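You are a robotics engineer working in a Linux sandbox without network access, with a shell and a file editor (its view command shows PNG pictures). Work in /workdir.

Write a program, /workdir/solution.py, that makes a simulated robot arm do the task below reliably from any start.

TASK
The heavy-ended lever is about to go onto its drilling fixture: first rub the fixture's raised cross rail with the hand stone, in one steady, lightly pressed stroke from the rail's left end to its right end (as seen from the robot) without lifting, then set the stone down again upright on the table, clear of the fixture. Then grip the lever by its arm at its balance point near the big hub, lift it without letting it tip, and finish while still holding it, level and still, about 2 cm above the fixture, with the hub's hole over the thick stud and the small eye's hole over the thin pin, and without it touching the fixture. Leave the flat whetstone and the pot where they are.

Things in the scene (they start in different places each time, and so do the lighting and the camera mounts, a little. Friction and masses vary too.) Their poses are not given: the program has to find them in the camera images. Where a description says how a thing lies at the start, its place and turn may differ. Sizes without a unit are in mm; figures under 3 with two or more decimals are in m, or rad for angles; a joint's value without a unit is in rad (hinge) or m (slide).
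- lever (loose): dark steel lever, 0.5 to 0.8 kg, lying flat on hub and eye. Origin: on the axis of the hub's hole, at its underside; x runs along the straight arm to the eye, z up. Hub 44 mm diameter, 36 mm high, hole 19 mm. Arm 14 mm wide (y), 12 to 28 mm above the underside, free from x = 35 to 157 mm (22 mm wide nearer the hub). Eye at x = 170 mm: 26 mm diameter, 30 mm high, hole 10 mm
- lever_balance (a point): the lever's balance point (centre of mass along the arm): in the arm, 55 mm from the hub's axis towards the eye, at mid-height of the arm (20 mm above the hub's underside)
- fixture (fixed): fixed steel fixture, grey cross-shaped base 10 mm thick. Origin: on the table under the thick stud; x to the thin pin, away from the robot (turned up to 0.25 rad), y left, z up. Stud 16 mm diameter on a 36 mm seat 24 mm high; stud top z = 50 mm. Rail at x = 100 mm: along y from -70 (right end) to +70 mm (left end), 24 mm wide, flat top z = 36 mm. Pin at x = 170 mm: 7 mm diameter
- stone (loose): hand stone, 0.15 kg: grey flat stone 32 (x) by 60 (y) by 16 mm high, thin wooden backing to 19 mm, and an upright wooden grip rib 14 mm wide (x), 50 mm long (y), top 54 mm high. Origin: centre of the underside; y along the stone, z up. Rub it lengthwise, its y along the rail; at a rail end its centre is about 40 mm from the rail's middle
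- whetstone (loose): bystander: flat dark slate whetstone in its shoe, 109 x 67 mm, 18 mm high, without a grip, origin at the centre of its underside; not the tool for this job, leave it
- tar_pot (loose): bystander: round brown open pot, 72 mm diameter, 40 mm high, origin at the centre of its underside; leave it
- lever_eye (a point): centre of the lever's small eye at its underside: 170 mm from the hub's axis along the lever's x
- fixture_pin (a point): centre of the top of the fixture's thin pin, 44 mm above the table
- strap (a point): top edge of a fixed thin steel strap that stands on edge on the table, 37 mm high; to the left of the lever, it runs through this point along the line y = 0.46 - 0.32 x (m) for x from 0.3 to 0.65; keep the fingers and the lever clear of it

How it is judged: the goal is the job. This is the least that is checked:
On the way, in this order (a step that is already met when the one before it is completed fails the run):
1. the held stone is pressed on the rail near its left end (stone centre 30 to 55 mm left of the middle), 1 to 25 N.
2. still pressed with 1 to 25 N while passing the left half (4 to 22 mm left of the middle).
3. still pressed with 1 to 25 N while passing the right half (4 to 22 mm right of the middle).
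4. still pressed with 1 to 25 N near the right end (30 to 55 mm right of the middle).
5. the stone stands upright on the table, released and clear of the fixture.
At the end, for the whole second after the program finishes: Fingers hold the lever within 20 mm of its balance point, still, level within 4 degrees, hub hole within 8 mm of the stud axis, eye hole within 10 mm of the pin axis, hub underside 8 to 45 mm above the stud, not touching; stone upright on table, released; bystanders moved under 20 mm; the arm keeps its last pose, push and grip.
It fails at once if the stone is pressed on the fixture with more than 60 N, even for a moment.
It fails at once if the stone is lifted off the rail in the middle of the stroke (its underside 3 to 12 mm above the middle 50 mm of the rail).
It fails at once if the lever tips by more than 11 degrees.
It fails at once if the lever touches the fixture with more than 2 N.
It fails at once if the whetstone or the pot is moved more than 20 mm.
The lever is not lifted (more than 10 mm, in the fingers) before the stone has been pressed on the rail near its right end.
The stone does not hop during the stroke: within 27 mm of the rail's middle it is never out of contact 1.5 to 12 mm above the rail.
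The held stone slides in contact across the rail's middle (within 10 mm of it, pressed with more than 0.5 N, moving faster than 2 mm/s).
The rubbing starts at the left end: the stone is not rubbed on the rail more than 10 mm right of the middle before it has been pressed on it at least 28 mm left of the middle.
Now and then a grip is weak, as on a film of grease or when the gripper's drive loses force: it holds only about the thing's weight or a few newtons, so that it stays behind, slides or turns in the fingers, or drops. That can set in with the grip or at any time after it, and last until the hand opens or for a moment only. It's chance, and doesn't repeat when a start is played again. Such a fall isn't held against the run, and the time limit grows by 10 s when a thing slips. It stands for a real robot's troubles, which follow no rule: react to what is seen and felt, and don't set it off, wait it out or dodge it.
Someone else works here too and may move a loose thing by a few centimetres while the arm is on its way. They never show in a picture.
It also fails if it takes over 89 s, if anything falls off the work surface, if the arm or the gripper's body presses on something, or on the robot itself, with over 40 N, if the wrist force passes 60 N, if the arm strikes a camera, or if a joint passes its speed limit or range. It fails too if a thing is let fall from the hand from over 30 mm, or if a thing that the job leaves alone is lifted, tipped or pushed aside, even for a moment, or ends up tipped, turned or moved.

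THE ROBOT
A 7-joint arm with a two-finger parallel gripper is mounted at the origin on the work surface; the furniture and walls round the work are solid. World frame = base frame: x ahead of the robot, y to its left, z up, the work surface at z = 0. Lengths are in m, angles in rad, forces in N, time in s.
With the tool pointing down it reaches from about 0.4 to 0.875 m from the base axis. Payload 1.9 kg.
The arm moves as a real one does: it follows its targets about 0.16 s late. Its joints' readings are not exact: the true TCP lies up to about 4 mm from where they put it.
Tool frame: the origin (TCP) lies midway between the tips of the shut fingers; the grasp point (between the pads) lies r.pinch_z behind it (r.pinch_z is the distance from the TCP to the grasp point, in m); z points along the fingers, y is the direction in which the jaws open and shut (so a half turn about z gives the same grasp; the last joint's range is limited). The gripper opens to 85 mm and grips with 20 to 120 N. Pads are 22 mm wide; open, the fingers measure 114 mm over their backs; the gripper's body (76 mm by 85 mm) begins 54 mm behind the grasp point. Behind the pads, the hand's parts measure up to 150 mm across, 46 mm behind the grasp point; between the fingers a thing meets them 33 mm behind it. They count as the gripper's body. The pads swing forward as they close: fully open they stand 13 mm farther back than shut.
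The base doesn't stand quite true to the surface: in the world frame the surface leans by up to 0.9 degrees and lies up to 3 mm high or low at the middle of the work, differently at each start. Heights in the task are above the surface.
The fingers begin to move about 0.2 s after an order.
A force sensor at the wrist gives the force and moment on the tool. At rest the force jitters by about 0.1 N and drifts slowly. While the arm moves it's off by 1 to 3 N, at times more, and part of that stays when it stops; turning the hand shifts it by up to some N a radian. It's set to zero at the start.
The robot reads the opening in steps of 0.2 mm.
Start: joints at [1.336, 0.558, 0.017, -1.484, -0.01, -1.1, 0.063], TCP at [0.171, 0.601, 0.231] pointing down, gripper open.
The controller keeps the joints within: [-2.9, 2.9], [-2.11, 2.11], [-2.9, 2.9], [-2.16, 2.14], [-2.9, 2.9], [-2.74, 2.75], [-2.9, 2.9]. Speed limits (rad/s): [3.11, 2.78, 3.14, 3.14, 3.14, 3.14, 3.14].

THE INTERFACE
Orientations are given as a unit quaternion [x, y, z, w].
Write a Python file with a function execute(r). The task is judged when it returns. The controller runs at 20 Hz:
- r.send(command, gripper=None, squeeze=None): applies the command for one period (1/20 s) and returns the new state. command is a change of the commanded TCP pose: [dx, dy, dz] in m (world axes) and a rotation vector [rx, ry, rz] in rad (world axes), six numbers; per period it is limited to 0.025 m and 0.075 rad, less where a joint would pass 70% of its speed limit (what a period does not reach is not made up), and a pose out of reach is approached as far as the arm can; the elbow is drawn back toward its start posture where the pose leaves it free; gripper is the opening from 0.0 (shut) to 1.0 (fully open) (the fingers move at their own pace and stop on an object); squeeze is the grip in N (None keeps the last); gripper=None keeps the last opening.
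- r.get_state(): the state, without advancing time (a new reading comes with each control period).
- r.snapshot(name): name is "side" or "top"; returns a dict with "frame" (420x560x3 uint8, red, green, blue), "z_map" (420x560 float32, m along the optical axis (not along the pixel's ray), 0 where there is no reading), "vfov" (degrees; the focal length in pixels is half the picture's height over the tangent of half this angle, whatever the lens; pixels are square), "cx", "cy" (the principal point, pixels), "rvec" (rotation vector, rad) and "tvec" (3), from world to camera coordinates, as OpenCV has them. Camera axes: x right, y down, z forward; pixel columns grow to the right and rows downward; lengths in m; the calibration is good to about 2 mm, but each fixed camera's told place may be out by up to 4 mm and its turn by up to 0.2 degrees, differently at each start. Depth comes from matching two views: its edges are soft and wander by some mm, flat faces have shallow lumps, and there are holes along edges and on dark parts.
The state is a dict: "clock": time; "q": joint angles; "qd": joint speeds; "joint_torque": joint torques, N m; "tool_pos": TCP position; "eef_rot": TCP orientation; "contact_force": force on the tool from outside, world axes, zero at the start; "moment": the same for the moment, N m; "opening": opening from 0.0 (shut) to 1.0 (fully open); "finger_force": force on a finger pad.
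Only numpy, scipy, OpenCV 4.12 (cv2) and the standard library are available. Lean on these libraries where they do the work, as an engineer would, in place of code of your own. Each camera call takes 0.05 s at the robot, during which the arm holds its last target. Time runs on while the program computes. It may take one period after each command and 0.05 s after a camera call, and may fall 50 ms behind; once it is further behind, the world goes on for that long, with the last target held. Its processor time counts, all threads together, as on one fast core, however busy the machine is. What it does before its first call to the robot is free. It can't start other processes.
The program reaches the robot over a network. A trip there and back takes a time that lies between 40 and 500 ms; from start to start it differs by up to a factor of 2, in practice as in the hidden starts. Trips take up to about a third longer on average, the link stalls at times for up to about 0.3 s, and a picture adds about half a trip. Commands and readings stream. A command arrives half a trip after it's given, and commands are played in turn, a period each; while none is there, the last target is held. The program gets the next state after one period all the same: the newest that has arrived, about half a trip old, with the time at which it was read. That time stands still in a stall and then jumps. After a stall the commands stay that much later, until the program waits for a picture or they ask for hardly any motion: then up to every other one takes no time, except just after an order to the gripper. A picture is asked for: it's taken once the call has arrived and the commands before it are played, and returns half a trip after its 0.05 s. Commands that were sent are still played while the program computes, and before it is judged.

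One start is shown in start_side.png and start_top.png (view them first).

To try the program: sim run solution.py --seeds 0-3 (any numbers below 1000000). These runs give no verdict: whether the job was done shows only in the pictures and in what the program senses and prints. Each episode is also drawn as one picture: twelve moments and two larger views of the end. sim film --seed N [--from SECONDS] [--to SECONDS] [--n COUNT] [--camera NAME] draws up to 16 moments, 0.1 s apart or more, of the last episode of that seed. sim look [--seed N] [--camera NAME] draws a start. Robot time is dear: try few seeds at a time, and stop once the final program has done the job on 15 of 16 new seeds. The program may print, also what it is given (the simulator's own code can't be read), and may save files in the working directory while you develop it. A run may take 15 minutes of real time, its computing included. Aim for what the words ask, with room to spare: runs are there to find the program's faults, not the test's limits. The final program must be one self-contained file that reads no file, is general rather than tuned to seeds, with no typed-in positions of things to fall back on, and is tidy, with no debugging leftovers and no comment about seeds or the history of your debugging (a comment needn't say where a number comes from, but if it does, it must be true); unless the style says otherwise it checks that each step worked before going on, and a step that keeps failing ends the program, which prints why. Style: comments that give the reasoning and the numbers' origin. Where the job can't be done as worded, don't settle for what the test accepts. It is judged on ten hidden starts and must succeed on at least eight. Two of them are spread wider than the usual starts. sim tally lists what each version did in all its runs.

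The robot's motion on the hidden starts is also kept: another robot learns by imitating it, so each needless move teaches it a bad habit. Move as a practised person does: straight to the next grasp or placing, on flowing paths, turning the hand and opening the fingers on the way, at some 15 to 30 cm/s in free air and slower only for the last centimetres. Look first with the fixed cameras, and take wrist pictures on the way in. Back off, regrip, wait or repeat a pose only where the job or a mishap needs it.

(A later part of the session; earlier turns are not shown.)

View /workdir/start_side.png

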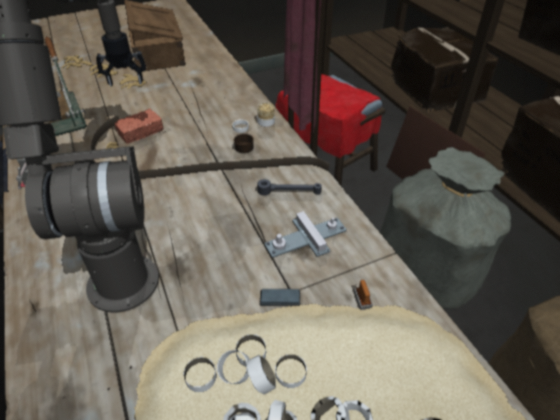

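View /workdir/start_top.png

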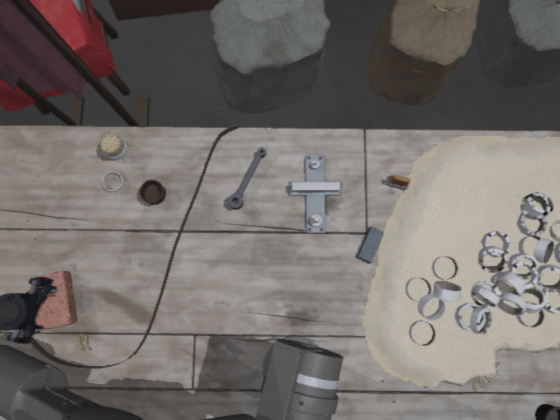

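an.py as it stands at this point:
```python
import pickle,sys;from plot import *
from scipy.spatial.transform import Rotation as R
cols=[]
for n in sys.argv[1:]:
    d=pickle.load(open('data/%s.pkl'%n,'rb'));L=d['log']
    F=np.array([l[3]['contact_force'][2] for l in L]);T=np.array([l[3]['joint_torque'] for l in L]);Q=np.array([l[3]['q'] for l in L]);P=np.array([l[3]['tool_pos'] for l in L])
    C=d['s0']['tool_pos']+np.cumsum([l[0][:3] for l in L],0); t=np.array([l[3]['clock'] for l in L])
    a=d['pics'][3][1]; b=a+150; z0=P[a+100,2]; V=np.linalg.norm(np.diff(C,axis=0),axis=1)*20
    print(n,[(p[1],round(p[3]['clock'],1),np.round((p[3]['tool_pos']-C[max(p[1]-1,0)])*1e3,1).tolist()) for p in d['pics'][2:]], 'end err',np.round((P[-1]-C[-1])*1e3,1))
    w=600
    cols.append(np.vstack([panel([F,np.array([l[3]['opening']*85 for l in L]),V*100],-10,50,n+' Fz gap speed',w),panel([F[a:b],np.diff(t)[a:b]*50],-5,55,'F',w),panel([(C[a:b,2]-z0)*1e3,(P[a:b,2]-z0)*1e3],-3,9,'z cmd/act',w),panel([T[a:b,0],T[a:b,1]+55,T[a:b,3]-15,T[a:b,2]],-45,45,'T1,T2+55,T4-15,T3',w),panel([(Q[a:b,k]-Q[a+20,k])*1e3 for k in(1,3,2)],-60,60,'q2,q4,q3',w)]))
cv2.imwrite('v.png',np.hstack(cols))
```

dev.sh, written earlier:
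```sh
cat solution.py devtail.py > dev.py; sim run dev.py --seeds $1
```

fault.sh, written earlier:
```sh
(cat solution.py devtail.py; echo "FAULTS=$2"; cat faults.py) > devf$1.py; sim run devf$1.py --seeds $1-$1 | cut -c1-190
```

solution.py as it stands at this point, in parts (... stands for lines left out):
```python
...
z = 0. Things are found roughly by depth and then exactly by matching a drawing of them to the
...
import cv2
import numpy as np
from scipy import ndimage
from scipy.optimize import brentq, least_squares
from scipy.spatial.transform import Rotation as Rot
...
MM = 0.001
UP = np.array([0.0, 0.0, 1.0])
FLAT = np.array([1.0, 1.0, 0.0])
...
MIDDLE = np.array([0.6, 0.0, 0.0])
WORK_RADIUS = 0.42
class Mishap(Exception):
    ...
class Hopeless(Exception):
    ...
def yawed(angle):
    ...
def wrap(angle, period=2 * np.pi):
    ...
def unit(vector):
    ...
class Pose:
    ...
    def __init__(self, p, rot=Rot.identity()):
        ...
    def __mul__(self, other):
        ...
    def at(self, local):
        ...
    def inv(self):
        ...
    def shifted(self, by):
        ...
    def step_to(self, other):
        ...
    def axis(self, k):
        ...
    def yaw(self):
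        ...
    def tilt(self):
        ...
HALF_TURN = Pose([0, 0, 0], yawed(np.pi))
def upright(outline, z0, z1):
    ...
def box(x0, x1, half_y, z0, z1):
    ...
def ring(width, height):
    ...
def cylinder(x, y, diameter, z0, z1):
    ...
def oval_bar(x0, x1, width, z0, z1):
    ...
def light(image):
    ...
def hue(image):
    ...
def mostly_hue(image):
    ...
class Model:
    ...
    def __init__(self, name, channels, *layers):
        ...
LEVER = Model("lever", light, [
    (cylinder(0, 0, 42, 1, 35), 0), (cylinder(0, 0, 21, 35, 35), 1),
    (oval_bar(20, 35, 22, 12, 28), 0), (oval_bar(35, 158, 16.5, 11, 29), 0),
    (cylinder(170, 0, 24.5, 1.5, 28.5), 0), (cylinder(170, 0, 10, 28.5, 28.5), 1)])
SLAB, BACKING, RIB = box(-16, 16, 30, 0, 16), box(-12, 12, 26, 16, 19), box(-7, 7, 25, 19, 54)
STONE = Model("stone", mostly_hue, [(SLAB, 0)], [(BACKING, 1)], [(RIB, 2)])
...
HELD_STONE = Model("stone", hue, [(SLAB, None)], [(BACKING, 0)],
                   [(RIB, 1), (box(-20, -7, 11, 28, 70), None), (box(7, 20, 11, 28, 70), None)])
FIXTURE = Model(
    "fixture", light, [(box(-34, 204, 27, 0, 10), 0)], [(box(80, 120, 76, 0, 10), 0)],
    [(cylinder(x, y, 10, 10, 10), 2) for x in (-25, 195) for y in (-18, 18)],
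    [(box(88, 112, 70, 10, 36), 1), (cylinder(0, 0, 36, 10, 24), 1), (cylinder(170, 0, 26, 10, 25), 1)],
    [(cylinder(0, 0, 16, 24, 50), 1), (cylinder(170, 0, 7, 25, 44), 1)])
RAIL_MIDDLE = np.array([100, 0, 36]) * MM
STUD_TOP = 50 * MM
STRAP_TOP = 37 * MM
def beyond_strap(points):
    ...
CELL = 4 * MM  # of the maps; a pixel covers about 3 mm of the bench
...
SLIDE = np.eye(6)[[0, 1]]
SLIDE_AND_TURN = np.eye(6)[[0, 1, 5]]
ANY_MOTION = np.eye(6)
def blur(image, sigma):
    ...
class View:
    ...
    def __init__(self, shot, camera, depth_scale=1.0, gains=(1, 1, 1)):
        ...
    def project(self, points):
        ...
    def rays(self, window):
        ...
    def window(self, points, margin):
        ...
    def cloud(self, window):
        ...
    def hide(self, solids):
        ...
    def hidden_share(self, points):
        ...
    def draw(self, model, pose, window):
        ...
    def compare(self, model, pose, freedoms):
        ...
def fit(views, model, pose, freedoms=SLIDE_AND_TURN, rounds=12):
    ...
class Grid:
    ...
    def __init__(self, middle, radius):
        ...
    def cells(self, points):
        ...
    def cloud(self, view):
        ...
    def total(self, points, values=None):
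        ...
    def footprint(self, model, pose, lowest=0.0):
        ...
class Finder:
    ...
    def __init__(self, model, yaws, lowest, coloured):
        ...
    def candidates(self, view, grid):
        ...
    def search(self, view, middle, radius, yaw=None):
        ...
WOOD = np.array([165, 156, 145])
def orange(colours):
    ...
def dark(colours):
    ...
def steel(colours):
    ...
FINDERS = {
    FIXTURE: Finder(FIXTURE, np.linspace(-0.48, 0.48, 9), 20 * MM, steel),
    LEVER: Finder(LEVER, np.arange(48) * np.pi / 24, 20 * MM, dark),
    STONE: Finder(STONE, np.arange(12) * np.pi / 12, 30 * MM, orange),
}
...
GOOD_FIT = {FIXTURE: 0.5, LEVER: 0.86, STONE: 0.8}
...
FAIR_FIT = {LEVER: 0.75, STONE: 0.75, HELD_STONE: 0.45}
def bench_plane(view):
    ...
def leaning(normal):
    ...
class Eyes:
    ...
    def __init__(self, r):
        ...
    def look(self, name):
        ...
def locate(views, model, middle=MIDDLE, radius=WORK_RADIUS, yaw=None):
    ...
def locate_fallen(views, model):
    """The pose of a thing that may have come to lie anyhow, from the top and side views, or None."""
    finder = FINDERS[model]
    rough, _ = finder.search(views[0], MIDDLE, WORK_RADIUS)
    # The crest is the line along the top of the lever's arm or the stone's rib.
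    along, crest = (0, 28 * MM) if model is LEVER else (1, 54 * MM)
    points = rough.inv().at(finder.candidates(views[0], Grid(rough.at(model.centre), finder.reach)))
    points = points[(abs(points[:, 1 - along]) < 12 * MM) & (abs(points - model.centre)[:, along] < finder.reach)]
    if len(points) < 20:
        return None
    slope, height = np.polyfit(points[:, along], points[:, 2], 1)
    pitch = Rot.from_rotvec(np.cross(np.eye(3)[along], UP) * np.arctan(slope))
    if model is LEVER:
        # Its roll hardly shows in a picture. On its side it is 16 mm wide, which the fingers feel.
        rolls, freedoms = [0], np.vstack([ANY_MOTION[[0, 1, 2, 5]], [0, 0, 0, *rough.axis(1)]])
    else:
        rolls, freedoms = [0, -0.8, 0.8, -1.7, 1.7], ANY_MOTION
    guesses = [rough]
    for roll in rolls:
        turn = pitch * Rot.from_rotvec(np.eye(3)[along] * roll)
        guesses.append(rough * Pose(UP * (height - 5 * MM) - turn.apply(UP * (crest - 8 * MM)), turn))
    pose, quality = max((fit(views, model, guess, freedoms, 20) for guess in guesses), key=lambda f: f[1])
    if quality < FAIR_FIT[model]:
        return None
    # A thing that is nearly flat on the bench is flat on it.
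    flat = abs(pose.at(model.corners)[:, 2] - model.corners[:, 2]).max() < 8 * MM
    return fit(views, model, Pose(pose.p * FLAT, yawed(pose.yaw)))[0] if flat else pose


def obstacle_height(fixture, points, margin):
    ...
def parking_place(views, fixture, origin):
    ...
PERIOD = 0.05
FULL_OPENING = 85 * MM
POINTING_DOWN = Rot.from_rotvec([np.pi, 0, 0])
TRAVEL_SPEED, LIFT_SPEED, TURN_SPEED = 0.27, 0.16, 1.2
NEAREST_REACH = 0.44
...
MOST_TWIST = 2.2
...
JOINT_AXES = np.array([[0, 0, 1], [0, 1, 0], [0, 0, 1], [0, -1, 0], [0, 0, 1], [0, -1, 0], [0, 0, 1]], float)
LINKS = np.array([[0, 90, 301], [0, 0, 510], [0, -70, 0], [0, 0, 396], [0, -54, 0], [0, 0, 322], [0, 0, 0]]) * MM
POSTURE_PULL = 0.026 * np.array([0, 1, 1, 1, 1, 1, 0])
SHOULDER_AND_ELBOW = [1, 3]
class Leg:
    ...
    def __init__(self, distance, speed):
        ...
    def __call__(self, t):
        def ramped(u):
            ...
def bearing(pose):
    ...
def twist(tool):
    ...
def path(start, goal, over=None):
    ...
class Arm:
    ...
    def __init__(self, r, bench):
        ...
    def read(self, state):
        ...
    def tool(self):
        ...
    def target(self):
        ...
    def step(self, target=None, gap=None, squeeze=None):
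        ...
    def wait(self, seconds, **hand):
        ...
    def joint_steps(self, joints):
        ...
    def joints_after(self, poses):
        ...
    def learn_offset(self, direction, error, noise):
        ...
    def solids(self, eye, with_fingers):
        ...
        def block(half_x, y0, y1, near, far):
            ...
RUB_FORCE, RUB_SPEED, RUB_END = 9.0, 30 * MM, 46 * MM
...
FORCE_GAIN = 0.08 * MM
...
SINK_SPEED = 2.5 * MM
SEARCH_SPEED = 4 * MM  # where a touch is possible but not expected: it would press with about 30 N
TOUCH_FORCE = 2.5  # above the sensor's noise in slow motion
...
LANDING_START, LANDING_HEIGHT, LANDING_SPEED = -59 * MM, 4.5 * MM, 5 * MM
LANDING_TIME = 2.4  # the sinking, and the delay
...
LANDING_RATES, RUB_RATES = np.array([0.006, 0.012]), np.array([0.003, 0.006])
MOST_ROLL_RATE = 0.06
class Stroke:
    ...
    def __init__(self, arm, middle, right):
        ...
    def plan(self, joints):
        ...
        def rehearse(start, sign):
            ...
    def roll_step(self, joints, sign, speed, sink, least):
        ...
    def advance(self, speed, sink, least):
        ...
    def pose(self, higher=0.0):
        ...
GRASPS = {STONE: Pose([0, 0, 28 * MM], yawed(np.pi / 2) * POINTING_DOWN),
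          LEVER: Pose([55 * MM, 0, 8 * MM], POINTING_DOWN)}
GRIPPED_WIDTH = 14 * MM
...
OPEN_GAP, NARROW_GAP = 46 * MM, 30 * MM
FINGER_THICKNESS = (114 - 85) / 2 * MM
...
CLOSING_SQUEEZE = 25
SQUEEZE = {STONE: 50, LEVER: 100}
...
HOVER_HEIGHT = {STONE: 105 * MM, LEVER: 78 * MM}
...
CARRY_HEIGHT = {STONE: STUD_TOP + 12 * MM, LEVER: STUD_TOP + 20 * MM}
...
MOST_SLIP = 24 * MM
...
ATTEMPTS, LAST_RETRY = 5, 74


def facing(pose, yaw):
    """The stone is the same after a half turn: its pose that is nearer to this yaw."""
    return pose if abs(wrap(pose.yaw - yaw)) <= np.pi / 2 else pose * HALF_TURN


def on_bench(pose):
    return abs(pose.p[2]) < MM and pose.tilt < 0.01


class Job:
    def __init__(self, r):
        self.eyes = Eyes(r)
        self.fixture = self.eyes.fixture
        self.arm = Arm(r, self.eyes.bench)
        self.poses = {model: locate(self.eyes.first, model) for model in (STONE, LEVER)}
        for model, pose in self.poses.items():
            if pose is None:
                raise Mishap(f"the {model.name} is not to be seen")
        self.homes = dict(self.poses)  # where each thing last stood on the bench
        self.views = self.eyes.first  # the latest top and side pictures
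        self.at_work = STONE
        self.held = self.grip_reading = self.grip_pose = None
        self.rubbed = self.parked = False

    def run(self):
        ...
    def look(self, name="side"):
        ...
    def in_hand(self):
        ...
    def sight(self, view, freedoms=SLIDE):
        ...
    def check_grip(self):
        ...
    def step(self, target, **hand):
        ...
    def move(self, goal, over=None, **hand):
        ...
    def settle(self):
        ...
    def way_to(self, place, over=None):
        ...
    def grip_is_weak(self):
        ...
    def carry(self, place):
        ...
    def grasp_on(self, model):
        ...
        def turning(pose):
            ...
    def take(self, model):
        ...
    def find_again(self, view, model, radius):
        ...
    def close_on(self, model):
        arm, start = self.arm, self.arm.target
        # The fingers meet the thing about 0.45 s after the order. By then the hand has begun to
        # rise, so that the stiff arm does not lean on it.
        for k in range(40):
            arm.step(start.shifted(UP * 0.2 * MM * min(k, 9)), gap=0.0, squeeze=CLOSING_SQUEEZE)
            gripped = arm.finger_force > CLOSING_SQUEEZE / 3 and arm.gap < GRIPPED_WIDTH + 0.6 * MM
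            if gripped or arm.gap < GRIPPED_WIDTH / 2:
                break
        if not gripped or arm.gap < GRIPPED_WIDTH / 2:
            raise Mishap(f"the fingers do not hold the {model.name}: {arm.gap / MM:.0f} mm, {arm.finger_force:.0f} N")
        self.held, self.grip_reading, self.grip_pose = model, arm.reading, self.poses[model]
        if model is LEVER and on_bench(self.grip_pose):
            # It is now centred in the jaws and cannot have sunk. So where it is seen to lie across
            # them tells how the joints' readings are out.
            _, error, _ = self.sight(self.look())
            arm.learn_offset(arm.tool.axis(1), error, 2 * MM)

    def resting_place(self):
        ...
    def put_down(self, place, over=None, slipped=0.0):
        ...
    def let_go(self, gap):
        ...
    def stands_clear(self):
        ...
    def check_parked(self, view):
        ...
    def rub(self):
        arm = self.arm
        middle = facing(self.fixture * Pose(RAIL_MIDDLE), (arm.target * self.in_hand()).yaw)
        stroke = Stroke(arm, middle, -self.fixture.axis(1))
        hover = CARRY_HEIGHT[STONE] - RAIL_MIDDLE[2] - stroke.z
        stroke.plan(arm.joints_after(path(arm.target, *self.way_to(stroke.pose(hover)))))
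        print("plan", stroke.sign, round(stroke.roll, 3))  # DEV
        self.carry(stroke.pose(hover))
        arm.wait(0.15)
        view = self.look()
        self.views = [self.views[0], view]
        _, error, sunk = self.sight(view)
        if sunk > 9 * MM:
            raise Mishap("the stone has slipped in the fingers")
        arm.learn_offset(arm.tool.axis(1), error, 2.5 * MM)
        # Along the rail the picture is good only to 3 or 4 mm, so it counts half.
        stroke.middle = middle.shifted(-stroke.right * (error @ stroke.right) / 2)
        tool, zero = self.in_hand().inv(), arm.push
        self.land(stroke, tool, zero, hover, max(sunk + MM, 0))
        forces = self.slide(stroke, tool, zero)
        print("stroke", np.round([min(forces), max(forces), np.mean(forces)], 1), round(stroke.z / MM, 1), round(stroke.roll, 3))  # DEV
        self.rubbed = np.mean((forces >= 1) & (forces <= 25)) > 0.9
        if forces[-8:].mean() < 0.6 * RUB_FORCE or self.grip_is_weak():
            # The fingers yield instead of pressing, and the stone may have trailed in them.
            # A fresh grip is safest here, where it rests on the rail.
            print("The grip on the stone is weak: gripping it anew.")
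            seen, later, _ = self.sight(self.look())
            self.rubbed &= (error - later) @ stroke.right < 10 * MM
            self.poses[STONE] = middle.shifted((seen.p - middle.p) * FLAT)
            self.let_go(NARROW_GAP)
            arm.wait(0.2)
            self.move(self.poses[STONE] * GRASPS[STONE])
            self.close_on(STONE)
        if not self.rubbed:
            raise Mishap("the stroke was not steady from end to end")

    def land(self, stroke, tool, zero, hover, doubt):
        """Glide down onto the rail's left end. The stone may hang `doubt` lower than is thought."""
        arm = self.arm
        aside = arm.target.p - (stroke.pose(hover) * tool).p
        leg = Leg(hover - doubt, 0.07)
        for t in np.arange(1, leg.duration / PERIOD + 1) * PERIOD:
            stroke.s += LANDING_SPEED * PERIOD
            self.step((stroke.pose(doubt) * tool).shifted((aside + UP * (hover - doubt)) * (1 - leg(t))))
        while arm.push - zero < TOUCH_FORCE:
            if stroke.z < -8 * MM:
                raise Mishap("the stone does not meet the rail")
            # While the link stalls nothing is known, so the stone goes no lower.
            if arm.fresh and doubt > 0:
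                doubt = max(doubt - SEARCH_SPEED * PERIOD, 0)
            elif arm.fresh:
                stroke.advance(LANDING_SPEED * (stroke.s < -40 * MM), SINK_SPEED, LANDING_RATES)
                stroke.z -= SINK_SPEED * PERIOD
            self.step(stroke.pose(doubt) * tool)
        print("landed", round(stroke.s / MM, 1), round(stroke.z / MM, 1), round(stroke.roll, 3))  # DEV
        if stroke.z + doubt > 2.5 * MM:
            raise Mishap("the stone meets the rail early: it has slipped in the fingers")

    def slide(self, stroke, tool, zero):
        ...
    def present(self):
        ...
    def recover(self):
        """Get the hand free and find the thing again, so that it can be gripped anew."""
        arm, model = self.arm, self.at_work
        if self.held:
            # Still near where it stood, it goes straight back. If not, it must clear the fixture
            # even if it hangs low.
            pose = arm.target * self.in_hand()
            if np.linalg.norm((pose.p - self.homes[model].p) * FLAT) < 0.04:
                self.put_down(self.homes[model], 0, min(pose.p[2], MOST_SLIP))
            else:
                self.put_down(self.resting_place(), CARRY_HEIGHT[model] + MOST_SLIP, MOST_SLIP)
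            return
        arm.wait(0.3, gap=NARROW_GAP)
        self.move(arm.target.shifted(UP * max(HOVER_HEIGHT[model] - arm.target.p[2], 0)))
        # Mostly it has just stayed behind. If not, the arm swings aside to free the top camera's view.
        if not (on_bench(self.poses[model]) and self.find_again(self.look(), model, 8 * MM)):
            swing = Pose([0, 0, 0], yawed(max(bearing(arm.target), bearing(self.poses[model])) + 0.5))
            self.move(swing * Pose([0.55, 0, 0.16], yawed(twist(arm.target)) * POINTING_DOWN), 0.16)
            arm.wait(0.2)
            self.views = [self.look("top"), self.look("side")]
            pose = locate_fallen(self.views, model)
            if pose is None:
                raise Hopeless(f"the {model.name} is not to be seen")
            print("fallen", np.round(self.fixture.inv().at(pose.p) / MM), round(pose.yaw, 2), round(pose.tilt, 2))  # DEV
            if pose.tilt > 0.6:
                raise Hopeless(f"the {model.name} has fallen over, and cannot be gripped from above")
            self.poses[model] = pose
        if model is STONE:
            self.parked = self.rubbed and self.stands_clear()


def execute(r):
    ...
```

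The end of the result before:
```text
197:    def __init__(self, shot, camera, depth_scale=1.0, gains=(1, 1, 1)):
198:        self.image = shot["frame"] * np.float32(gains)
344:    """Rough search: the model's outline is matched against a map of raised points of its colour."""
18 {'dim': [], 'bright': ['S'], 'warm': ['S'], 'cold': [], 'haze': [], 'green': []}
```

```bash
cd /workdir && export OMP_NUM_THREADS=1 OPENBLAS_NUM_THREADS=1 && cat > t16.py <<'E'
import pickle,sys,numpy as np,glob,solution as S
from solution import *
fs=sorted(glob.glob('data/a*.pkl'))+sorted(glob.glob('data/r216[478]*.pkl'))[-6:]
P={'id':lambda x:x,'bright':lambda x:x*1.35,'warm':lambda x:x*[1.1,1,.88]}
for f in fs:
    d=pickle.load(open(f,'rb'));sh={'top':d['top'][0],'side':d['side'][0]} if 'top' in d else {p[0]:p[2] for p in d['pics'][:2]}
    line=f[5:-4].ljust(11)
    for k,g in P.items():
        class R0:
            def snapshot(s,n): x=dict(sh[n]); x['frame']=np.clip(g(x['frame'].astype(float)),0,255).astype(np.uint8); return x
        E=Eyes(R0())
        for m in ((STONE,LEVER) if k=='id' else (STONE,)):
          for v in E.first:
            rough,score=FINDERS[m].search(v,MIDDLE,WORK_RADIUS)
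            pose,q=fit(E.first,m,rough)
            line+=' %.2f/%.2f/%2.0f'%(score,q,1e3*np.linalg.norm(pose.at(m.centre)-rough.at(m.centre)))
          line+=' |'
    print(line)
E
timeout 600 python3 t16.py
```

```text
a0          0.93/0.98/ 1 0.81/0.97/ 3 | 0.84/0.95/ 2 0.62/0.95/ 5 | 0.93/0.98/ 1 0.81/0.97/ 3 | 0.93/0.98/ 1 0.81/0.97/ 3 |
a1          0.79/0.95/ 0 0.83/0.96/ 0 | 0.79/0.97/ 2 0.69/0.97/ 4 | 0.79/0.96/ 0 0.83/0.96/ 0 | 0.79/0.95/ 0 0.83/0.95/ 0 |
a10         0.87/0.95/ 2 0.91/0.95/ 0 | 0.85/0.97/ 0 0.73/0.97/ 5 | 0.87/0.96/ 2 0.91/0.95/ 0 | 0.87/0.95/ 2 0.91/0.95/ 0 |
a11         0.85/0.96/ 1 0.85/0.95/ 1 | 0.85/0.95/ 1 0.61/0.95/ 3 | 0.86/0.96/ 2 0.86/0.95/ 1 | 0.85/0.96/ 1 0.85/0.95/ 1 |
a2          0.89/0.96/ 0 0.93/0.95/ 2 | 0.88/0.96/ 3 0.74/0.96/ 3 | 0.89/0.96/ 1 0.93/0.95/ 2 | 0.89/0.96/ 1 0.93/0.95/ 2 |
a3          0.88/0.97/ 4 0.77/0.97/ 1 | 0.87/0.96/ 2 0.70/0.96/ 2 | 0.90/0.97/ 4 0.77/0.97/ 1 | 0.88/0.97/ 4 0.77/0.97/ 1 |
a4          0.87/0.95/ 4 0.80/0.95/ 1 | 0.83/0.97/ 3 0.64/0.97/ 3 | 0.87/0.95/ 4 0.80/0.95/ 1 | 0.87/0.96/ 2 0.80/0.95/ 1 |
a5          0.84/0.98/ 6 0.80/0.97/ 3 | 0.78/0.97/ 4 0.80/0.97/ 4 | 0.84/0.98/ 6 0.81/0.98/ 3 | 0.84/0.98/ 6 0.81/0.98/ 3 |
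a6          0.83/0.97/ 5 0.86/0.97/ 1 | 0.83/0.97/ 2 0.71/0.97/ 2 | 0.83/0.97/ 5 0.85/0.97/ 1 | 0.83/0.97/ 5 0.86/0.97/ 1 |
a7          0.91/0.96/ 1 0.87/0.96/ 1 | 0.90/0.97/ 2 0.63/0.97/ 4 | 0.92/0.96/ 1 0.86/0.96/ 1 | 0.91/0.96/ 1 0.87/0.96/ 1 |
a8          0.92/0.96/ 3 0.87/0.96/ 3 | 0.90/0.98/ 1 0.70/0.98/ 5 | 0.93/0.96/ 3 0.88/0.96/ 3 | 0.93/0.96/ 3 0.87/0.96/ 3 |
a9          0.89/0.96/ 3 0.79/0.96/ 5 | 0.87/0.97/ 3 0.63/0.97/ 4 | 0.89/0.96/ 3 0.79/0.96/ 3 | 0.89/0.96/ 3 0.79/0.96/ 5 |
r216744503  0.85/0.96/ 1 0.85/0.95/ 1 | 0.85/0.95/ 1 0.61/0.95/ 3 | 0.86/0.96/ 2 0.86/0.95/ 1 | 0.85/0.96/ 1 0.85/0.95/ 1 |
r216747993  0.92/0.96/ 3 0.87/0.96/ 3 | 0.90/0.98/ 1 0.70/0.98/ 5 | 0.93/0.96/ 3 0.88/0.96/ 3 | 0.93/0.96/ 3 0.87/0.96/ 3 |
r216798324  0.86/0.95/ 5 0.83/0.96/ 3 | 0.77/0.97/ 7 0.68/0.97/ 4 | 0.87/0.97/ 6 0.83/0.96/ 3 | 0.86/0.97/ 6 0.82/0.96/ 3 |
r216801390  0.92/0.96/ 1 0.82/0.97/ 4 | 0.86/0.96/ 5 0.64/0.96/ 0 | 0.92/0.96/ 1 0.81/0.96/ 2 | 0.93/0.96/ 1 0.82/0.97/ 4 |
r216803144  0.81/0.95/ 3 0.77/0.94/ 2 | 0.82/0.97/ 1 0.62/0.97/ 3 | 0.82/0.95/ 2 0.78/0.95/ 2 | 0.81/0.95/ 3 0.76/0.94/ 2 |
r216812215  0.79/0.93/ 4 0.88/0.95/ 1 | 0.82/0.97/ 2 0.69/0.97/ 4 | 0.79/0.93/ 4 0.88/0.93/ 4 | 0.79/0.93/ 4 0.87/0.92/ 2 |
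```

```bash
cd /workdir && export OMP_NUM_THREADS=1 OPENBLAS_NUM_THREADS=1 && cat > t17.py <<'E'
import pickle,sys,numpy as np,glob,solution as S
from solution import *
fs=sorted(glob.glob('data/a*.pkl'))+sorted(glob.glob('data/r216[478]*.pkl'))[-4:]
for f in fs:
    d=pickle.load(open(f,'rb'));sh={'top':d['top'][0],'side':d['side'][0]} if 'top' in d else {p[0]:p[2] for p in d['pics'][:2]}
    class R0:
        def snapshot(s,n): return sh[n]
    E=Eyes(R0()); m=STONE; line=f[5:-4].ljust(11); ref=None
    for v in E.first:
        rough,score=FINDERS[m].search(v,MIDDLE,WORK_RADIUS)
        pose,q=fit(E.first,m,rough)
        p2,q2=fit(E.first,m,pose,rounds=30)
        ref=ref or pose
        for p,qq in((pose,q),(p2,q2)): line+=' %s %.2f q%.2f |'%(np.round(ref.inv().at(p.p)[:2]*1e3,1),wrap(p.yaw-ref.yaw,np.pi),qq)
    print(line)
E
timeout 600 python3 t17.py
```

```bash
cd /workdir && timeout 1800 sh dev.sh 16-19 2>&1 | cut -c1-200
```

```text
a0          [0. 0.] 0.00 q0.98 | [ 0.1 -0. ] 0.00 q0.98 | [ 0.5 -0.8] 0.01 q0.97 | [ 0.5 -0.7] 0.01 q0.97 |
a1          [0. 0.] 0.00 q0.95 | [-0.  0.] 0.00 q0.95 | [ 0.  -0.2] 0.00 q0.96 | [ 0.  -0.2] 0.01 q0.96 |
a10         [-0.  0.] 0.00 q0.95 | [-0.1 -0.2] -0.00 q0.95 | [-0.1 -2.5] 0.00 q0.95 | [-0.2 -2.6] 0.00 q0.95 |
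a11         [0. 0.] 0.00 q0.96 | [-0.1  0. ] -0.00 q0.96 | [-2. -0.] -0.01 q0.95 | [-2.  0.] -0.01 q0.95 |
a2          [0. 0.] 0.00 q0.96 | [-0.   0.1] -0.00 q0.96 | [-0.4  2.5] -0.00 q0.95 | [-0.3  2.5] -0.00 q0.95 |
a3          [0. 0.] 0.00 q0.97 | [-0.1  0.1] 0.00 q0.97 | [0.4 0.4] -0.01 q0.97 | [0.3 0.4] -0.01 q0.97 |
a4          [0. 0.] 0.00 q0.95 | [-0.   0.1] -0.00 q0.95 | [-0.4  1.3] -0.00 q0.95 | [-0.3  1.2] -0.00 q0.95 |
a5          [0. 0.] 0.00 q0.98 | [-0.3  0.5] 0.00 q0.98 | [-1.2  0.6] 0.01 q0.97 | [-1.3  0.7] 0.01 q0.97 |
a6          [0. 0.] 0.00 q0.97 | [-0.  -0.1] 0.00 q0.97 | [-0.  -0.3] 0.00 q0.97 | [-0.  -0.4] 0.00 q0.97 |
a7          [0. 0.] 0.00 q0.96 | [-0.  -0.1] -0.00 q0.96 | [ 0.  -0.2] -0.00 q0.96 | [ 0.  -0.3] 0.00 q0.96 |
a8          [-0.  0.] 0.00 q0.96 | [-0.  -0.1] -0.00 q0.96 | [-0.  0.] 0.00 q0.96 | [-0.  -0.1] -0.00 q0.96 |
a9          [-0.  0.] 0.00 q0.96 | [-0.1  0.1] -0.00 q0.96 | [0. 1.] 0.00 q0.96 | [-0.1  1. ] 0.00 q0.96 |
r216798324  [-0.  0.] 0.00 q0.95 | [-0.   0.9] -0.00 q0.96 | [0.1 1.5] -0.00 q0.96 | [0.1 1.7] -0.00 q0.96 |
r216801390  [0. 0.] 0.00 q0.96 | [ 0.  -0.1] -0.00 q0.96 | [0.2 0.9] -0.00 q0.97 | [0.1 0.2] 0.00 q0.96 |
r216803144  [0. 0.] 0.00 q0.95 | [-0.1  0. ] 0.00 q0.95 | [-1.8  0.1] 0.00 q0.94 | [-1.8  0.2] 0.00 q0.94 |
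r216812215  [0. 0.] 0.00 q0.93 | [-0.   0.3] 0.00 q0.93 | [1.4 0.7] -0.01 q0.95 | [1.3 0.7] -0.01 q0.95 |
```

```text
seed 16: ran (29.78 s, 0.23 s of it while the program computed)
  peaks (forces smoothed over 0.04 s; joint_speed as a share of its limit): {'wrist_N': 20.82, 'joint_speed': 0.35}; upsets: ['stone was moved 20 mm at 4.1 s']
  printed:
    refind stone [20.3 -3.7 -0. ] -0.019
    plan -1 0.012
    sight stone [ 1.3  4.6 -0. ] sunk 4.6 tilt 0.7 q 0.91 off [0. 0. 0.] fix [97.9 56.1 63.8]
    landed -44.0 -1.4 -0.002
    stroke [4.7 8.7 6.6] -2.1 -0.036
    down 4.1 [   8. -112.    0.]
    refind stone [-3.7 -1.1  0. ] -0.016
    refind lever [1.1 1.8 0. ] -0.018
    sight lever [ 0.2 -3.9 -0. ] sunk 3.7 tilt 0.1 q 0.97 off [-1.1  0.1  0. ] fix [2.99e+01 1.85e+02 1.00e-01]
    sight lever [-0.5  0.4  0. ] sunk -0.2 tilt 0.4 q 0.98 off [-1.6 -3.3  0. ] fix [-0.   0.6 70.6]
    Done: the lever is held over the fixture.
    r221715270 end 28.4
seed 17: ran (38.23 s, 0.23 s of it while the program computed)
  peaks (forces smoothed over 0.04 s; joint_speed as a share of its limit): {'wrist_N': 22.08, 'joint_speed': 0.42}
  printed:
    refind stone [-0.2 -1.  -0. ] 0.002
    plan 1 -0.019
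    Trying again: the grip on the stone is weak.
    down 20.8 [ 172. -148.    0.]
    refind stone [-8.  2.  0.] -0.078
    plan 1 -0.042
    sight stone [-6.5  0.6  0.3] sunk 2.2 tilt 2.4 q 0.83 off [0. 0. 0.] fix [94.2 59.1 62.8]
    landed -51.0 2.2 -0.029
    stroke [6.2 9.2 7.5] 1.9 -0.004
    down 1.5 [ 164. -152.    0.]
    refind stone [-0.5  0.   0. ] -0.025
    refind lever [2.4 3.7 0. ] -0.041
    sight lever [-0.2 -0.5 -0. ] sunk 0.4 tilt 0.1 q 0.98 off [-5.2  0.4  0. ] fix [-144.5  264.6    1. ]
    sight lever [-1.6 -0.9 -0. ] sunk 1.5 tilt 0.4 q 0.99 off [-5.3 -0.1  0. ] fix [ 0.1 -0.6 68.5]
    Done: the lever is held over the fixture.
    r221736497 end 36.9
seed 18: ran (27.68 s, 0.23 s of it while the program computed)
  peaks (forces smoothed over 0.04 s; joint_speed as a share of its limit): {'wrist_N': 18.29, 'joint_speed': 0.44}; upsets: ['stone was moved 35 mm at 4.6 s']
  printed:
    refind stone [30.7 15.4  0. ] 0.015
    plan 1 -0.045
    sight stone [-1.7  4.1  0.1] sunk -3.3 tilt 2.6 q 0.97 off [0. 0. 0.] fix [99.4 64.1 63.1]
    landed -44.2 -1.1 -0.016
    stroke [ 8.  11.7  9.5] -0.8 0.023
    down 2.6 [ 192. -116.    0.]
    refind stone [-2.4 -3.2  0. ] -0.012
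    refind lever [-1.2  2.9  0. ] -0.017
    sight lever [-1.5  3.   0. ] sunk -2.8 tilt 0.0 q 0.96 off [-1.4  0.3  0. ] fix [-86.7 295.4   2.1]
    sight lever [-1.   2.7  0. ] sunk -2.5 tilt 0.7 q 0.99 off [-0.6  2.9  0. ] fix [-1.1  3.  71.1]
    Done: the lever is held over the fixture.
    r221707739 end 26.3
seed 19: ran (27.36 s, 0.25 s of it while the program computed)
  peaks (forces smoothed over 0.04 s; joint_speed as a share of its limit): {'wrist_N': 24.8, 'joint_speed': 0.45}
  printed:
    refind stone [-0.  -0.9  0. ] -0.007
    plan -1 0.054
    sight stone [-0.3  3.4 -0. ] sunk -2.7 tilt 2.9 q 0.94 off [0. 0. 0.] fix [101.1  62.1  63.6]
    landed -44.7 -0.9 0.003
    stroke [ 8.7 11.6 10.4] -0.6 0.0
    down 2.1 [  12. -120.    0.]
    refind stone [-3.2 -1.2  0. ] -0.028
    refind lever [0.1 0.7 0. ] -0.01
    sight lever [-0.   0.7  0. ] sunk -0.6 tilt 0.0 q 0.97 off [-0.2  0.1  0. ] fix [-136.4  233.1    2.3]
    sight lever [-0.9  1.6 -0. ] sunk -1.3 tilt 0.2 q 0.98 off [-0.1  0.7  0. ] fix [-0.3  2.1 70. ]
    Done: the lever is held over the fixture.
    r221709329 end 26.0
seed 16 drawn, picture: /workdir/pics/film_44_16.png
seed 17 drawn, picture: /workdir/pics/film_44_17.png
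seed 18 drawn, picture: /workdir/pics/film_44_18.png
seed 19 drawn, picture: /workdir/pics/film_44_19.png
4 run
```

View /workdir/pics/film_44_17.png

```bash
cd /workdir && export OMP_NUM_THREADS=1 OPENBLAS_NUM_THREADS=1 && timeout 100 python3 an.py r221736497 r221715270 | tail; cat faults.py
```

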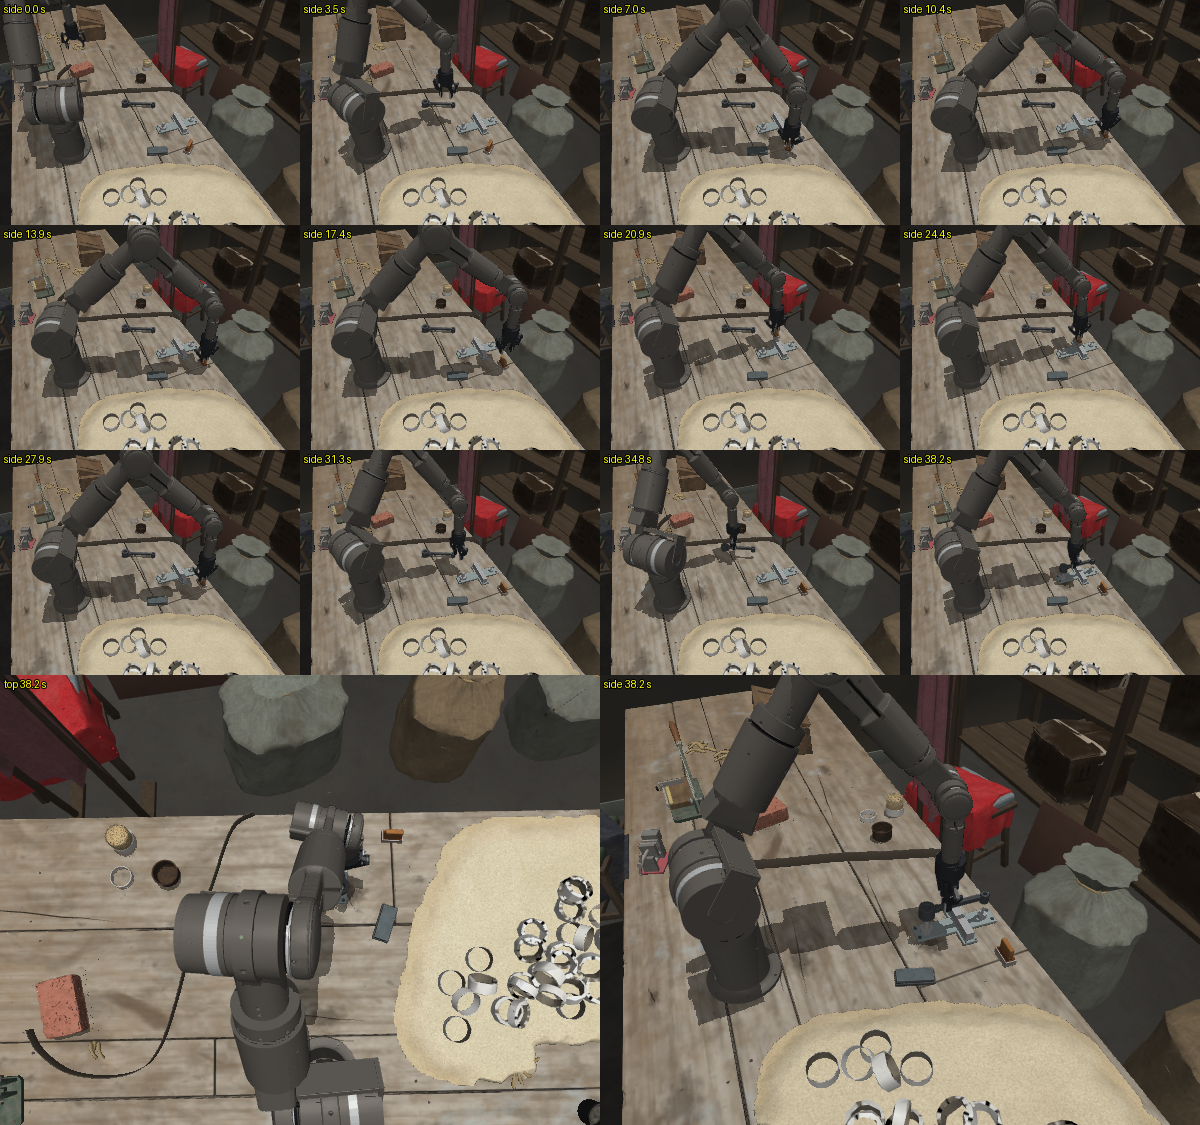

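```text
r221736497 [(79, 4.9, [-1.4, 1.6, 2.0]), (312, 16.9, [0.4, 0.4, 0.4]), (381, 20.7, [0.7, -0.5, 1.2]), (602, 32.2, [4.8, 2.4, 4.3]), (633, 34.0, [-0.8, 0.4, -0.3]), (684, 36.9, [1.8, 0.4, -0.0])] end err [0.4 0.8 1.2]
r221715270 [(77, 5.2, [-1.2, 1.1, 1.9]), (145, 9.2, [-0.6, 1.8, 2.5]), (410, 22.8, [-0.1, 1.9, 1.7]), (441, 24.8, [-3.0, -0.2, 0.1]), (504, 28.4, [0.6, 0.2, 0.9])] end err [0.2 0.3 0.8]

_F=list(FAULTS); _J=[]
def _hook(name):
    f=getattr(Job,name)
    def g(self,*a,**k):
        key=name+('_'+self.held.name if self.held else '')
        rec=self.eyes.r
        if _F and _F[0][0]==key:
            _,delay,n,gap=_F.pop(0); rec.fault=[len(rec.log)+delay,n,gap]; print('INJECT',key,delay,n,gap,'t %.1f'%self.arm.clock)
        return f(self,*a,**k)
    setattr(Job,name,g)
for _n in('rub','land','slide','put_down','present','settle'): _hook(_n)
_send=_Rec.send
def _s(s,c,gripper=None,squeeze=None):
    if gripper is not None:
        s.want=gripper
        if gripper>0 and getattr(s,'fault',None) and len(s.log)>s.fault[0]: s.fault=None
    f=getattr(s,'fault',None)
    if f and len(s.log)>=f[0]:
        if f[2]<0: squeeze=-f[2]
        elif len(s.log)<f[0]+f[1]: gripper=f[2]/85
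        else: gripper=s.want; s.fault=None
    return _send(s,c,gripper,squeeze)
_Rec.send=_s

_take=Job.take;_once=[1]
def _tk(self,model):
    if model is LEVER and _once and SHIFT: _once.pop(); p=self.poses[LEVER]; self.poses[LEVER]=Pose(p.p+SHIFT[:3],p.rot*yawed(SHIFT[3]))
    _take(self,model)
Job.take=_tk
```

```bash
cd /workdir && python3 - <<'E'
s=open('solution.py').read()
a='''        if stroke.z + doubt > 2.5 * MM:
'''
b='''        # The delay is worth 1 mm of sinking, so this touch came before the glide had begun.
        if stroke.z + doubt > LANDING_HEIGHT - MM:
'''
assert s.count(a)==1
open('solution.py','w').write(s.replace(a,b))
E
timeout 900 sh fault.sh 19 "[('slide_stone',25,0,-3)];SHIFT=None"
```

```text
seed 19: ran (27.22 s, 0.19 s of it while the program computed)
  peaks (forces smoothed over 0.04 s; joint_speed as a share of its limit): {'wrist_N': 24.71, 'joint_speed': 0.45}
  printed:
    refind stone [ 0.  -0.9 -0. ] -0.005
    plan -1 0.054
    sight stone [-0.4  3.3 -0. ] sunk -2.7 tilt 3.0 q 0.94 off [0. 0. 0.] fix [100.8  62.   63.5]
    landed -44.7 -0.9 0.003
    INJECT slide_stone 25 0 -3 t 12.3
    stroke [ 8.9 11.6 10.3] -0.6 0.0
    down 2.1 [  12. -120.    0.]
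    refind stone [-3.1 -0.2  0. ] -0.024
    refind lever [0.  0.6 0. ] -0.01
    sight lever [-0.   0.8  0. ] sunk -0.7 tilt 0.0 q 0.97 off [-0.3  0.1  0. ] fix [-136.4  233.2    2.3]
    sight lever [-0.8  1.5 -0. ] sunk -1.2 tilt 0.1 q 0.98 off [-0.1  0.8  0. ] fix [-0.3  1.9 70.1]
    Done: the lever is held over the fixture.
    r221874803 end 25.8
seed 19 drawn, picture: /workdir/pics/film_45_19.png
1 run
```

```bash
cd /workdir && python3 - <<'E'
import pickle,numpy as np
d=pickle.load(open('data/r221874803.pkl','rb'))
for c,g,s,st in d['log']:
    if 12.2<st['clock']<18 and round(st['clock']*20)%5==0: print('%.2f'%st['clock'],g,s,'%.1f %.1f'%(st['finger_force'],st['opening']*85),np.round(st['contact_force'],1))
E
```

```text
12.53 None None 49.7 13.1 [-0.4  1.7  6.3]
12.77 None None 50.1 13.1 [-0.1  2.5  8.7]
13.03 None None 50.1 13.1 [1.2 2.4 8.5]
13.51 None None 50.2 13.1 [0.6 3.  9.5]
14.01 None 3 50.2 13.1 [0.2 2.2 8.1]
14.53 None 3 50.2 13.1 [0.2 2.4 8.7]
14.77 None 3 50.2 13.1 [0.2 2.5 8.5]
14.97 None 3 50.2 13.1 [0.5 3.1 8.8]
15.02 None 3 50.2 13.1 [0.3 3.  8.7]
15.52 None 3 50.0 13.1 [0.8 2.6 7.2]
15.77 None 3 50.0 13.1 [0.9 2.  7.2]
16.02 None 3 50.0 13.1 [0.6 2.7 7.3]
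16.26 None 3 48.6 13.1 [-0.3  0.9 -2. ]
16.52 None 3 48.6 13.1 [ 1.9  0.  -1.5]
16.74 None 3 48.6 13.1 [ 0.8  0.2 -2. ]
17.02 None 3 48.6 13.1 [-1.1 -0.4 -1.6]
17.26 None 3 48.6 13.1 [ 0.1 -0.4 -1.8]
17.48 None 3 48.6 13.1 [-0.3  0.2 -2.3]
17.51 None 3 48.6 13.1 [-0.2  0.2 -2.4]
```

```bash
cd /workdir && timeout 900 sh fault.sh 19 "[('slide_stone',25,200,14.0)];SHIFT=None"
```

```text
seed 19: ran (43.82 s, 0.56 s of it while the program computed)
  peaks (forces smoothed over 0.04 s; joint_speed as a share of its limit): {'wrist_N': 22.6, 'joint_speed': 0.45}
  printed:
    refind stone [ 0.  -0.9 -0. ] -0.006
    plan -1 0.054
    sight stone [-0.4  3.4 -0. ] sunk -2.8 tilt 3.0 q 0.94 off [0. 0. 0.] fix [100.8  62.1  63.5]
    landed -45.0 -0.8 0.004
    INJECT slide_stone 25 200 14.0 t 12.3
    stroke [ 1.  11.   3.8] -1.7 0.001
    The grip on the stone is weak: gripping it anew.
    sight stone [-1.7 18.9 -0. ] sunk -17.3 tilt 0.1 q 0.11 off [-0.3  0.1  0. ] fix [ 98.3 -28.4  34.5]
    Trying again: the stone is not seen to sit in the fingers as it was gripped.
    Trying again: the stone has left the fingers.
    fallen [96.  9. 33.] 2.87 0.08
    down 2.6 [  12. -120.    0.]
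    refind stone [-4.   1.7  0. ] -0.018
    refind lever [0.1 0.6 0. ] -0.009
    sight lever [-0.1  1.1  0. ] sunk -1.0 tilt 0.0 q 0.97 off [-0.3  0.1  0. ] fix [-136.4  233.5    2.2]
    sight lever [-1.   1.6 -0. ] sunk -1.3 tilt 0.2 q 0.98 off [-0.  1.  0.] fix [-0.4  2.  70.1]
    Done: the lever is held over the fixture.
    r222009217 end 42.4
seed 19 drawn, picture: /workdir/pics/film_46_19.png
1 run
```

```bash
cd /workdir && python3 - <<'E'
s=open('solution.py').read()
def rep(a,b):
    global s
    assert s.count(a)==1,a
    s=s.replace(a,b)
rep('''    # A thing that is nearly flat on the bench is flat on it.
    flat = abs(pose.at(model.corners)[:, 2] - model.corners[:, 2]).max() < 8 * MM
    return fit(views, model, Pose(pose.p * FLAT, yawed(pose.yaw)))[0] if flat else pose
''','''    # A thing that is nearly flat on the bench, or a stone nearly flat on the rail, is flat on it.
    for level in (0, RAIL_MIDDLE[2]) if model is STONE else (0,):
        if abs(pose.at(model.corners)[:, 2] - model.corners[:, 2] - level).max() < 8 * MM:
            return fit(views, model, Pose(pose.p * FLAT + UP * level, yawed(pose.yaw)))[0]
    return pose
''')
rep('''def on_bench(pose):
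    return abs(pose.p[2]) < MM and pose.tilt < 0.01
''','''def flat_at(pose, height=0.0):
    return abs(pose.p[2] - height) < MM and pose.tilt < 0.01
''')
s=s.replace('on_bench(','flat_at(').replace('def flat_at(pose, height=0.0):','def stands(pose, height=0.0):\n    """Whether a thing stands flat at this height: by default, on the bench."""').replace('flat_at(','stands(')
rep('''        self.held = self.grip_reading = self.grip_pose = None
        self.rubbed = self.parked = False
''','''        self.held = self.grip_reading = self.grip_pose = self.free_push = None
        self.mid_stroke = self.rubbed = self.parked = False
''')
rep('''        arm, start = self.arm, self.arm.target
        # The fingers meet''','''        arm, start, self.free_push = self.arm, self.arm.target, self.arm.push
        # The fingers meet''')
rep('''        stroke = Stroke(arm, middle, -self.fixture.axis(1))
        hover =''','''        if self.mid_stroke and stands(self.grip_pose, RAIL_MIDDLE[2]):
            self.slide_off(Stroke(arm, middle, -self.fixture.axis(1)))
        self.mid_stroke = False
        stroke = Stroke(arm, middle, -self.fixture.axis(1))
        hover =''')
a=s.index('        forces = self.slide(stroke, tool, zero)\n'); b=s.index('    def land(self')
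s=s[:a]+'''        self.mid_stroke = True
        forces = self.slide(stroke, tool, zero)
        print("stroke", np.round([min(forces), max(forces), np.mean(forces)], 1), round(stroke.z / MM, 1), round(stroke.roll, 3))  # DEV
        # Weak fingers yield instead of pressing, and the stone may have trailed in them.
        weak = forces[-8:].mean() < 0.6 * RUB_FORCE or self.grip_is_weak()
        if weak:
            seen, later, _ = self.sight(self.look())
            if (error - later) @ stroke.right > 10 * MM:
                raise Mishap("the stone has stayed behind on the rail")
            self.poses[STONE] = middle.shifted((seen.p - middle.p) * FLAT)
        self.mid_stroke, self.rubbed = False, np.mean((forces >= 1) & (forces <= 25)) > 0.9
        if weak:
            # A fresh grip is safest here, where the stone rests on the rail.
            print("The grip on the stone is weak: gripping it anew.")
            self.let_go(NARROW_GAP)
            arm.wait(0.2)
            self.move(self.poses[STONE] * GRASPS[STONE])
            self.close_on(STONE)
        if not self.rubbed:
            raise Mishap("the stroke was not steady from end to end")

    def slide_off(self, stroke):
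        """A stone left in mid-stroke must not be lifted there, so it is slid to the right end first."""
        here = self.arm.target * self.in_hand()
        stroke.plan(self.arm.joints)
        stroke.s, stroke.z, stroke.roll = (here.p - stroke.middle.p) @ stroke.right, 0.0, 0.0
        stroke.middle = here.shifted(-stroke.right * stroke.s)
        forces = self.slide(stroke, self.in_hand().inv(), self.free_push)  # DEV
        print("slid off", np.round(forces, 0))  # DEV
        self.slide(stroke, self.in_hand().inv(), self.free_push)

'''+s[b:]
rep('''        if self.held:
            # Still near''','''        if self.held and self.mid_stroke:
            self.let_go(NARROW_GAP)  # the stone rests on the rail
        elif self.held:
            # Still near''')
open('solution.py','w').write(s)
E
grep -n "stands(" solution.py; timeout 900 sh fault.sh 19 "[('slide_stone',25,200,14.0)];SHIFT=None"
```

```text
796:def stands(pose, height=0.0):
940:            if stands(before) and not self.find_again(view, model, 0.08):
977:        if model is LEVER and stands(self.grip_pose):
1013:        return stands(pose) and obstacle_height(self.fixture, rim, 10 * MM) == 0
1025:        if self.mid_stroke and stands(self.grip_pose, RAIL_MIDDLE[2]):
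1157:        if not (stands(self.poses[model]) and self.find_again(self.look(), model, 8 * MM)):
seed 19: ran (46.36 s, 0.56 s of it while the program computed)
  peaks (forces smoothed over 0.04 s; joint_speed as a share of its limit): {'wrist_N': 21.66, 'joint_speed': 0.45}
  printed:
    refind stone [ 0.1 -0.9  0. ] -0.006
    plan -1 0.054
    sight stone [-0.4  3.3 -0. ] sunk -2.7 tilt 3.0 q 0.94 off [0. 0. 0.] fix [100.8  62.   63.5]
    landed -44.7 -0.9 0.003
    INJECT slide_stone 25 200 14.0 t 12.3
    stroke [ 1.  11.5  4. ] -1.7 -0.0
    sight stone [-1.4 18.8 -0. ] sunk -17.4 tilt 0.0 q -0.04 off [-0.3  0.1  0. ] fix [ 98.6 -28.4  34.4]
    Trying again: the stone is not seen to sit in the fingers as it was gripped.
    fallen [97. 15. 36.] 2.9 0.0
    slid off [ 8. 10. 10. 13. 14. 16. 17. 20. 21. 16. 11. 11. 15. 13. 12. 12. 12. 12.
     13. 13. 11. 11. 11. 11. 11. 11. 11. 11. 11. 10. 11. 11. 11. 11. 10. 10.
     10. 10. 10. 10. 10. 10. 10. 10. 10. 10. 10.]
    plan -1 0.048
    sight stone [-1.   2.4 -0. ] sunk -1.7 tilt 2.8 q 0.95 off [-0.3  0.1  0. ] fix [99.  61.3 63. ]
    landed -44.2 -1.1 -0.002
    stroke [ 9.1 12.  10.1] -0.8 -0.005
    down 2.0 [  12. -120.    0.]
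    refind stone [-2.9 -2.5  0. ] -0.032
    refind lever [0.1 0.7 0. ] -0.009
    sight lever [-0.1  1.8  0. ] sunk -1.6 tilt 0.0 q 0.97 off [-0.9  0.2  0. ] fix [-136.1  234.1    1.9]
    sight lever [-0.8  1.2 -0. ] sunk -0.9 tilt 0.0 q 0.97 off [-0.4  1.8  0. ] fix [-0.2  1.5 69.9]
    Done: the lever is held over the fixture.
    r222213983 end 44.9
seed 19 drawn, picture: /workdir/pics/film_47_19.png
1 run
```

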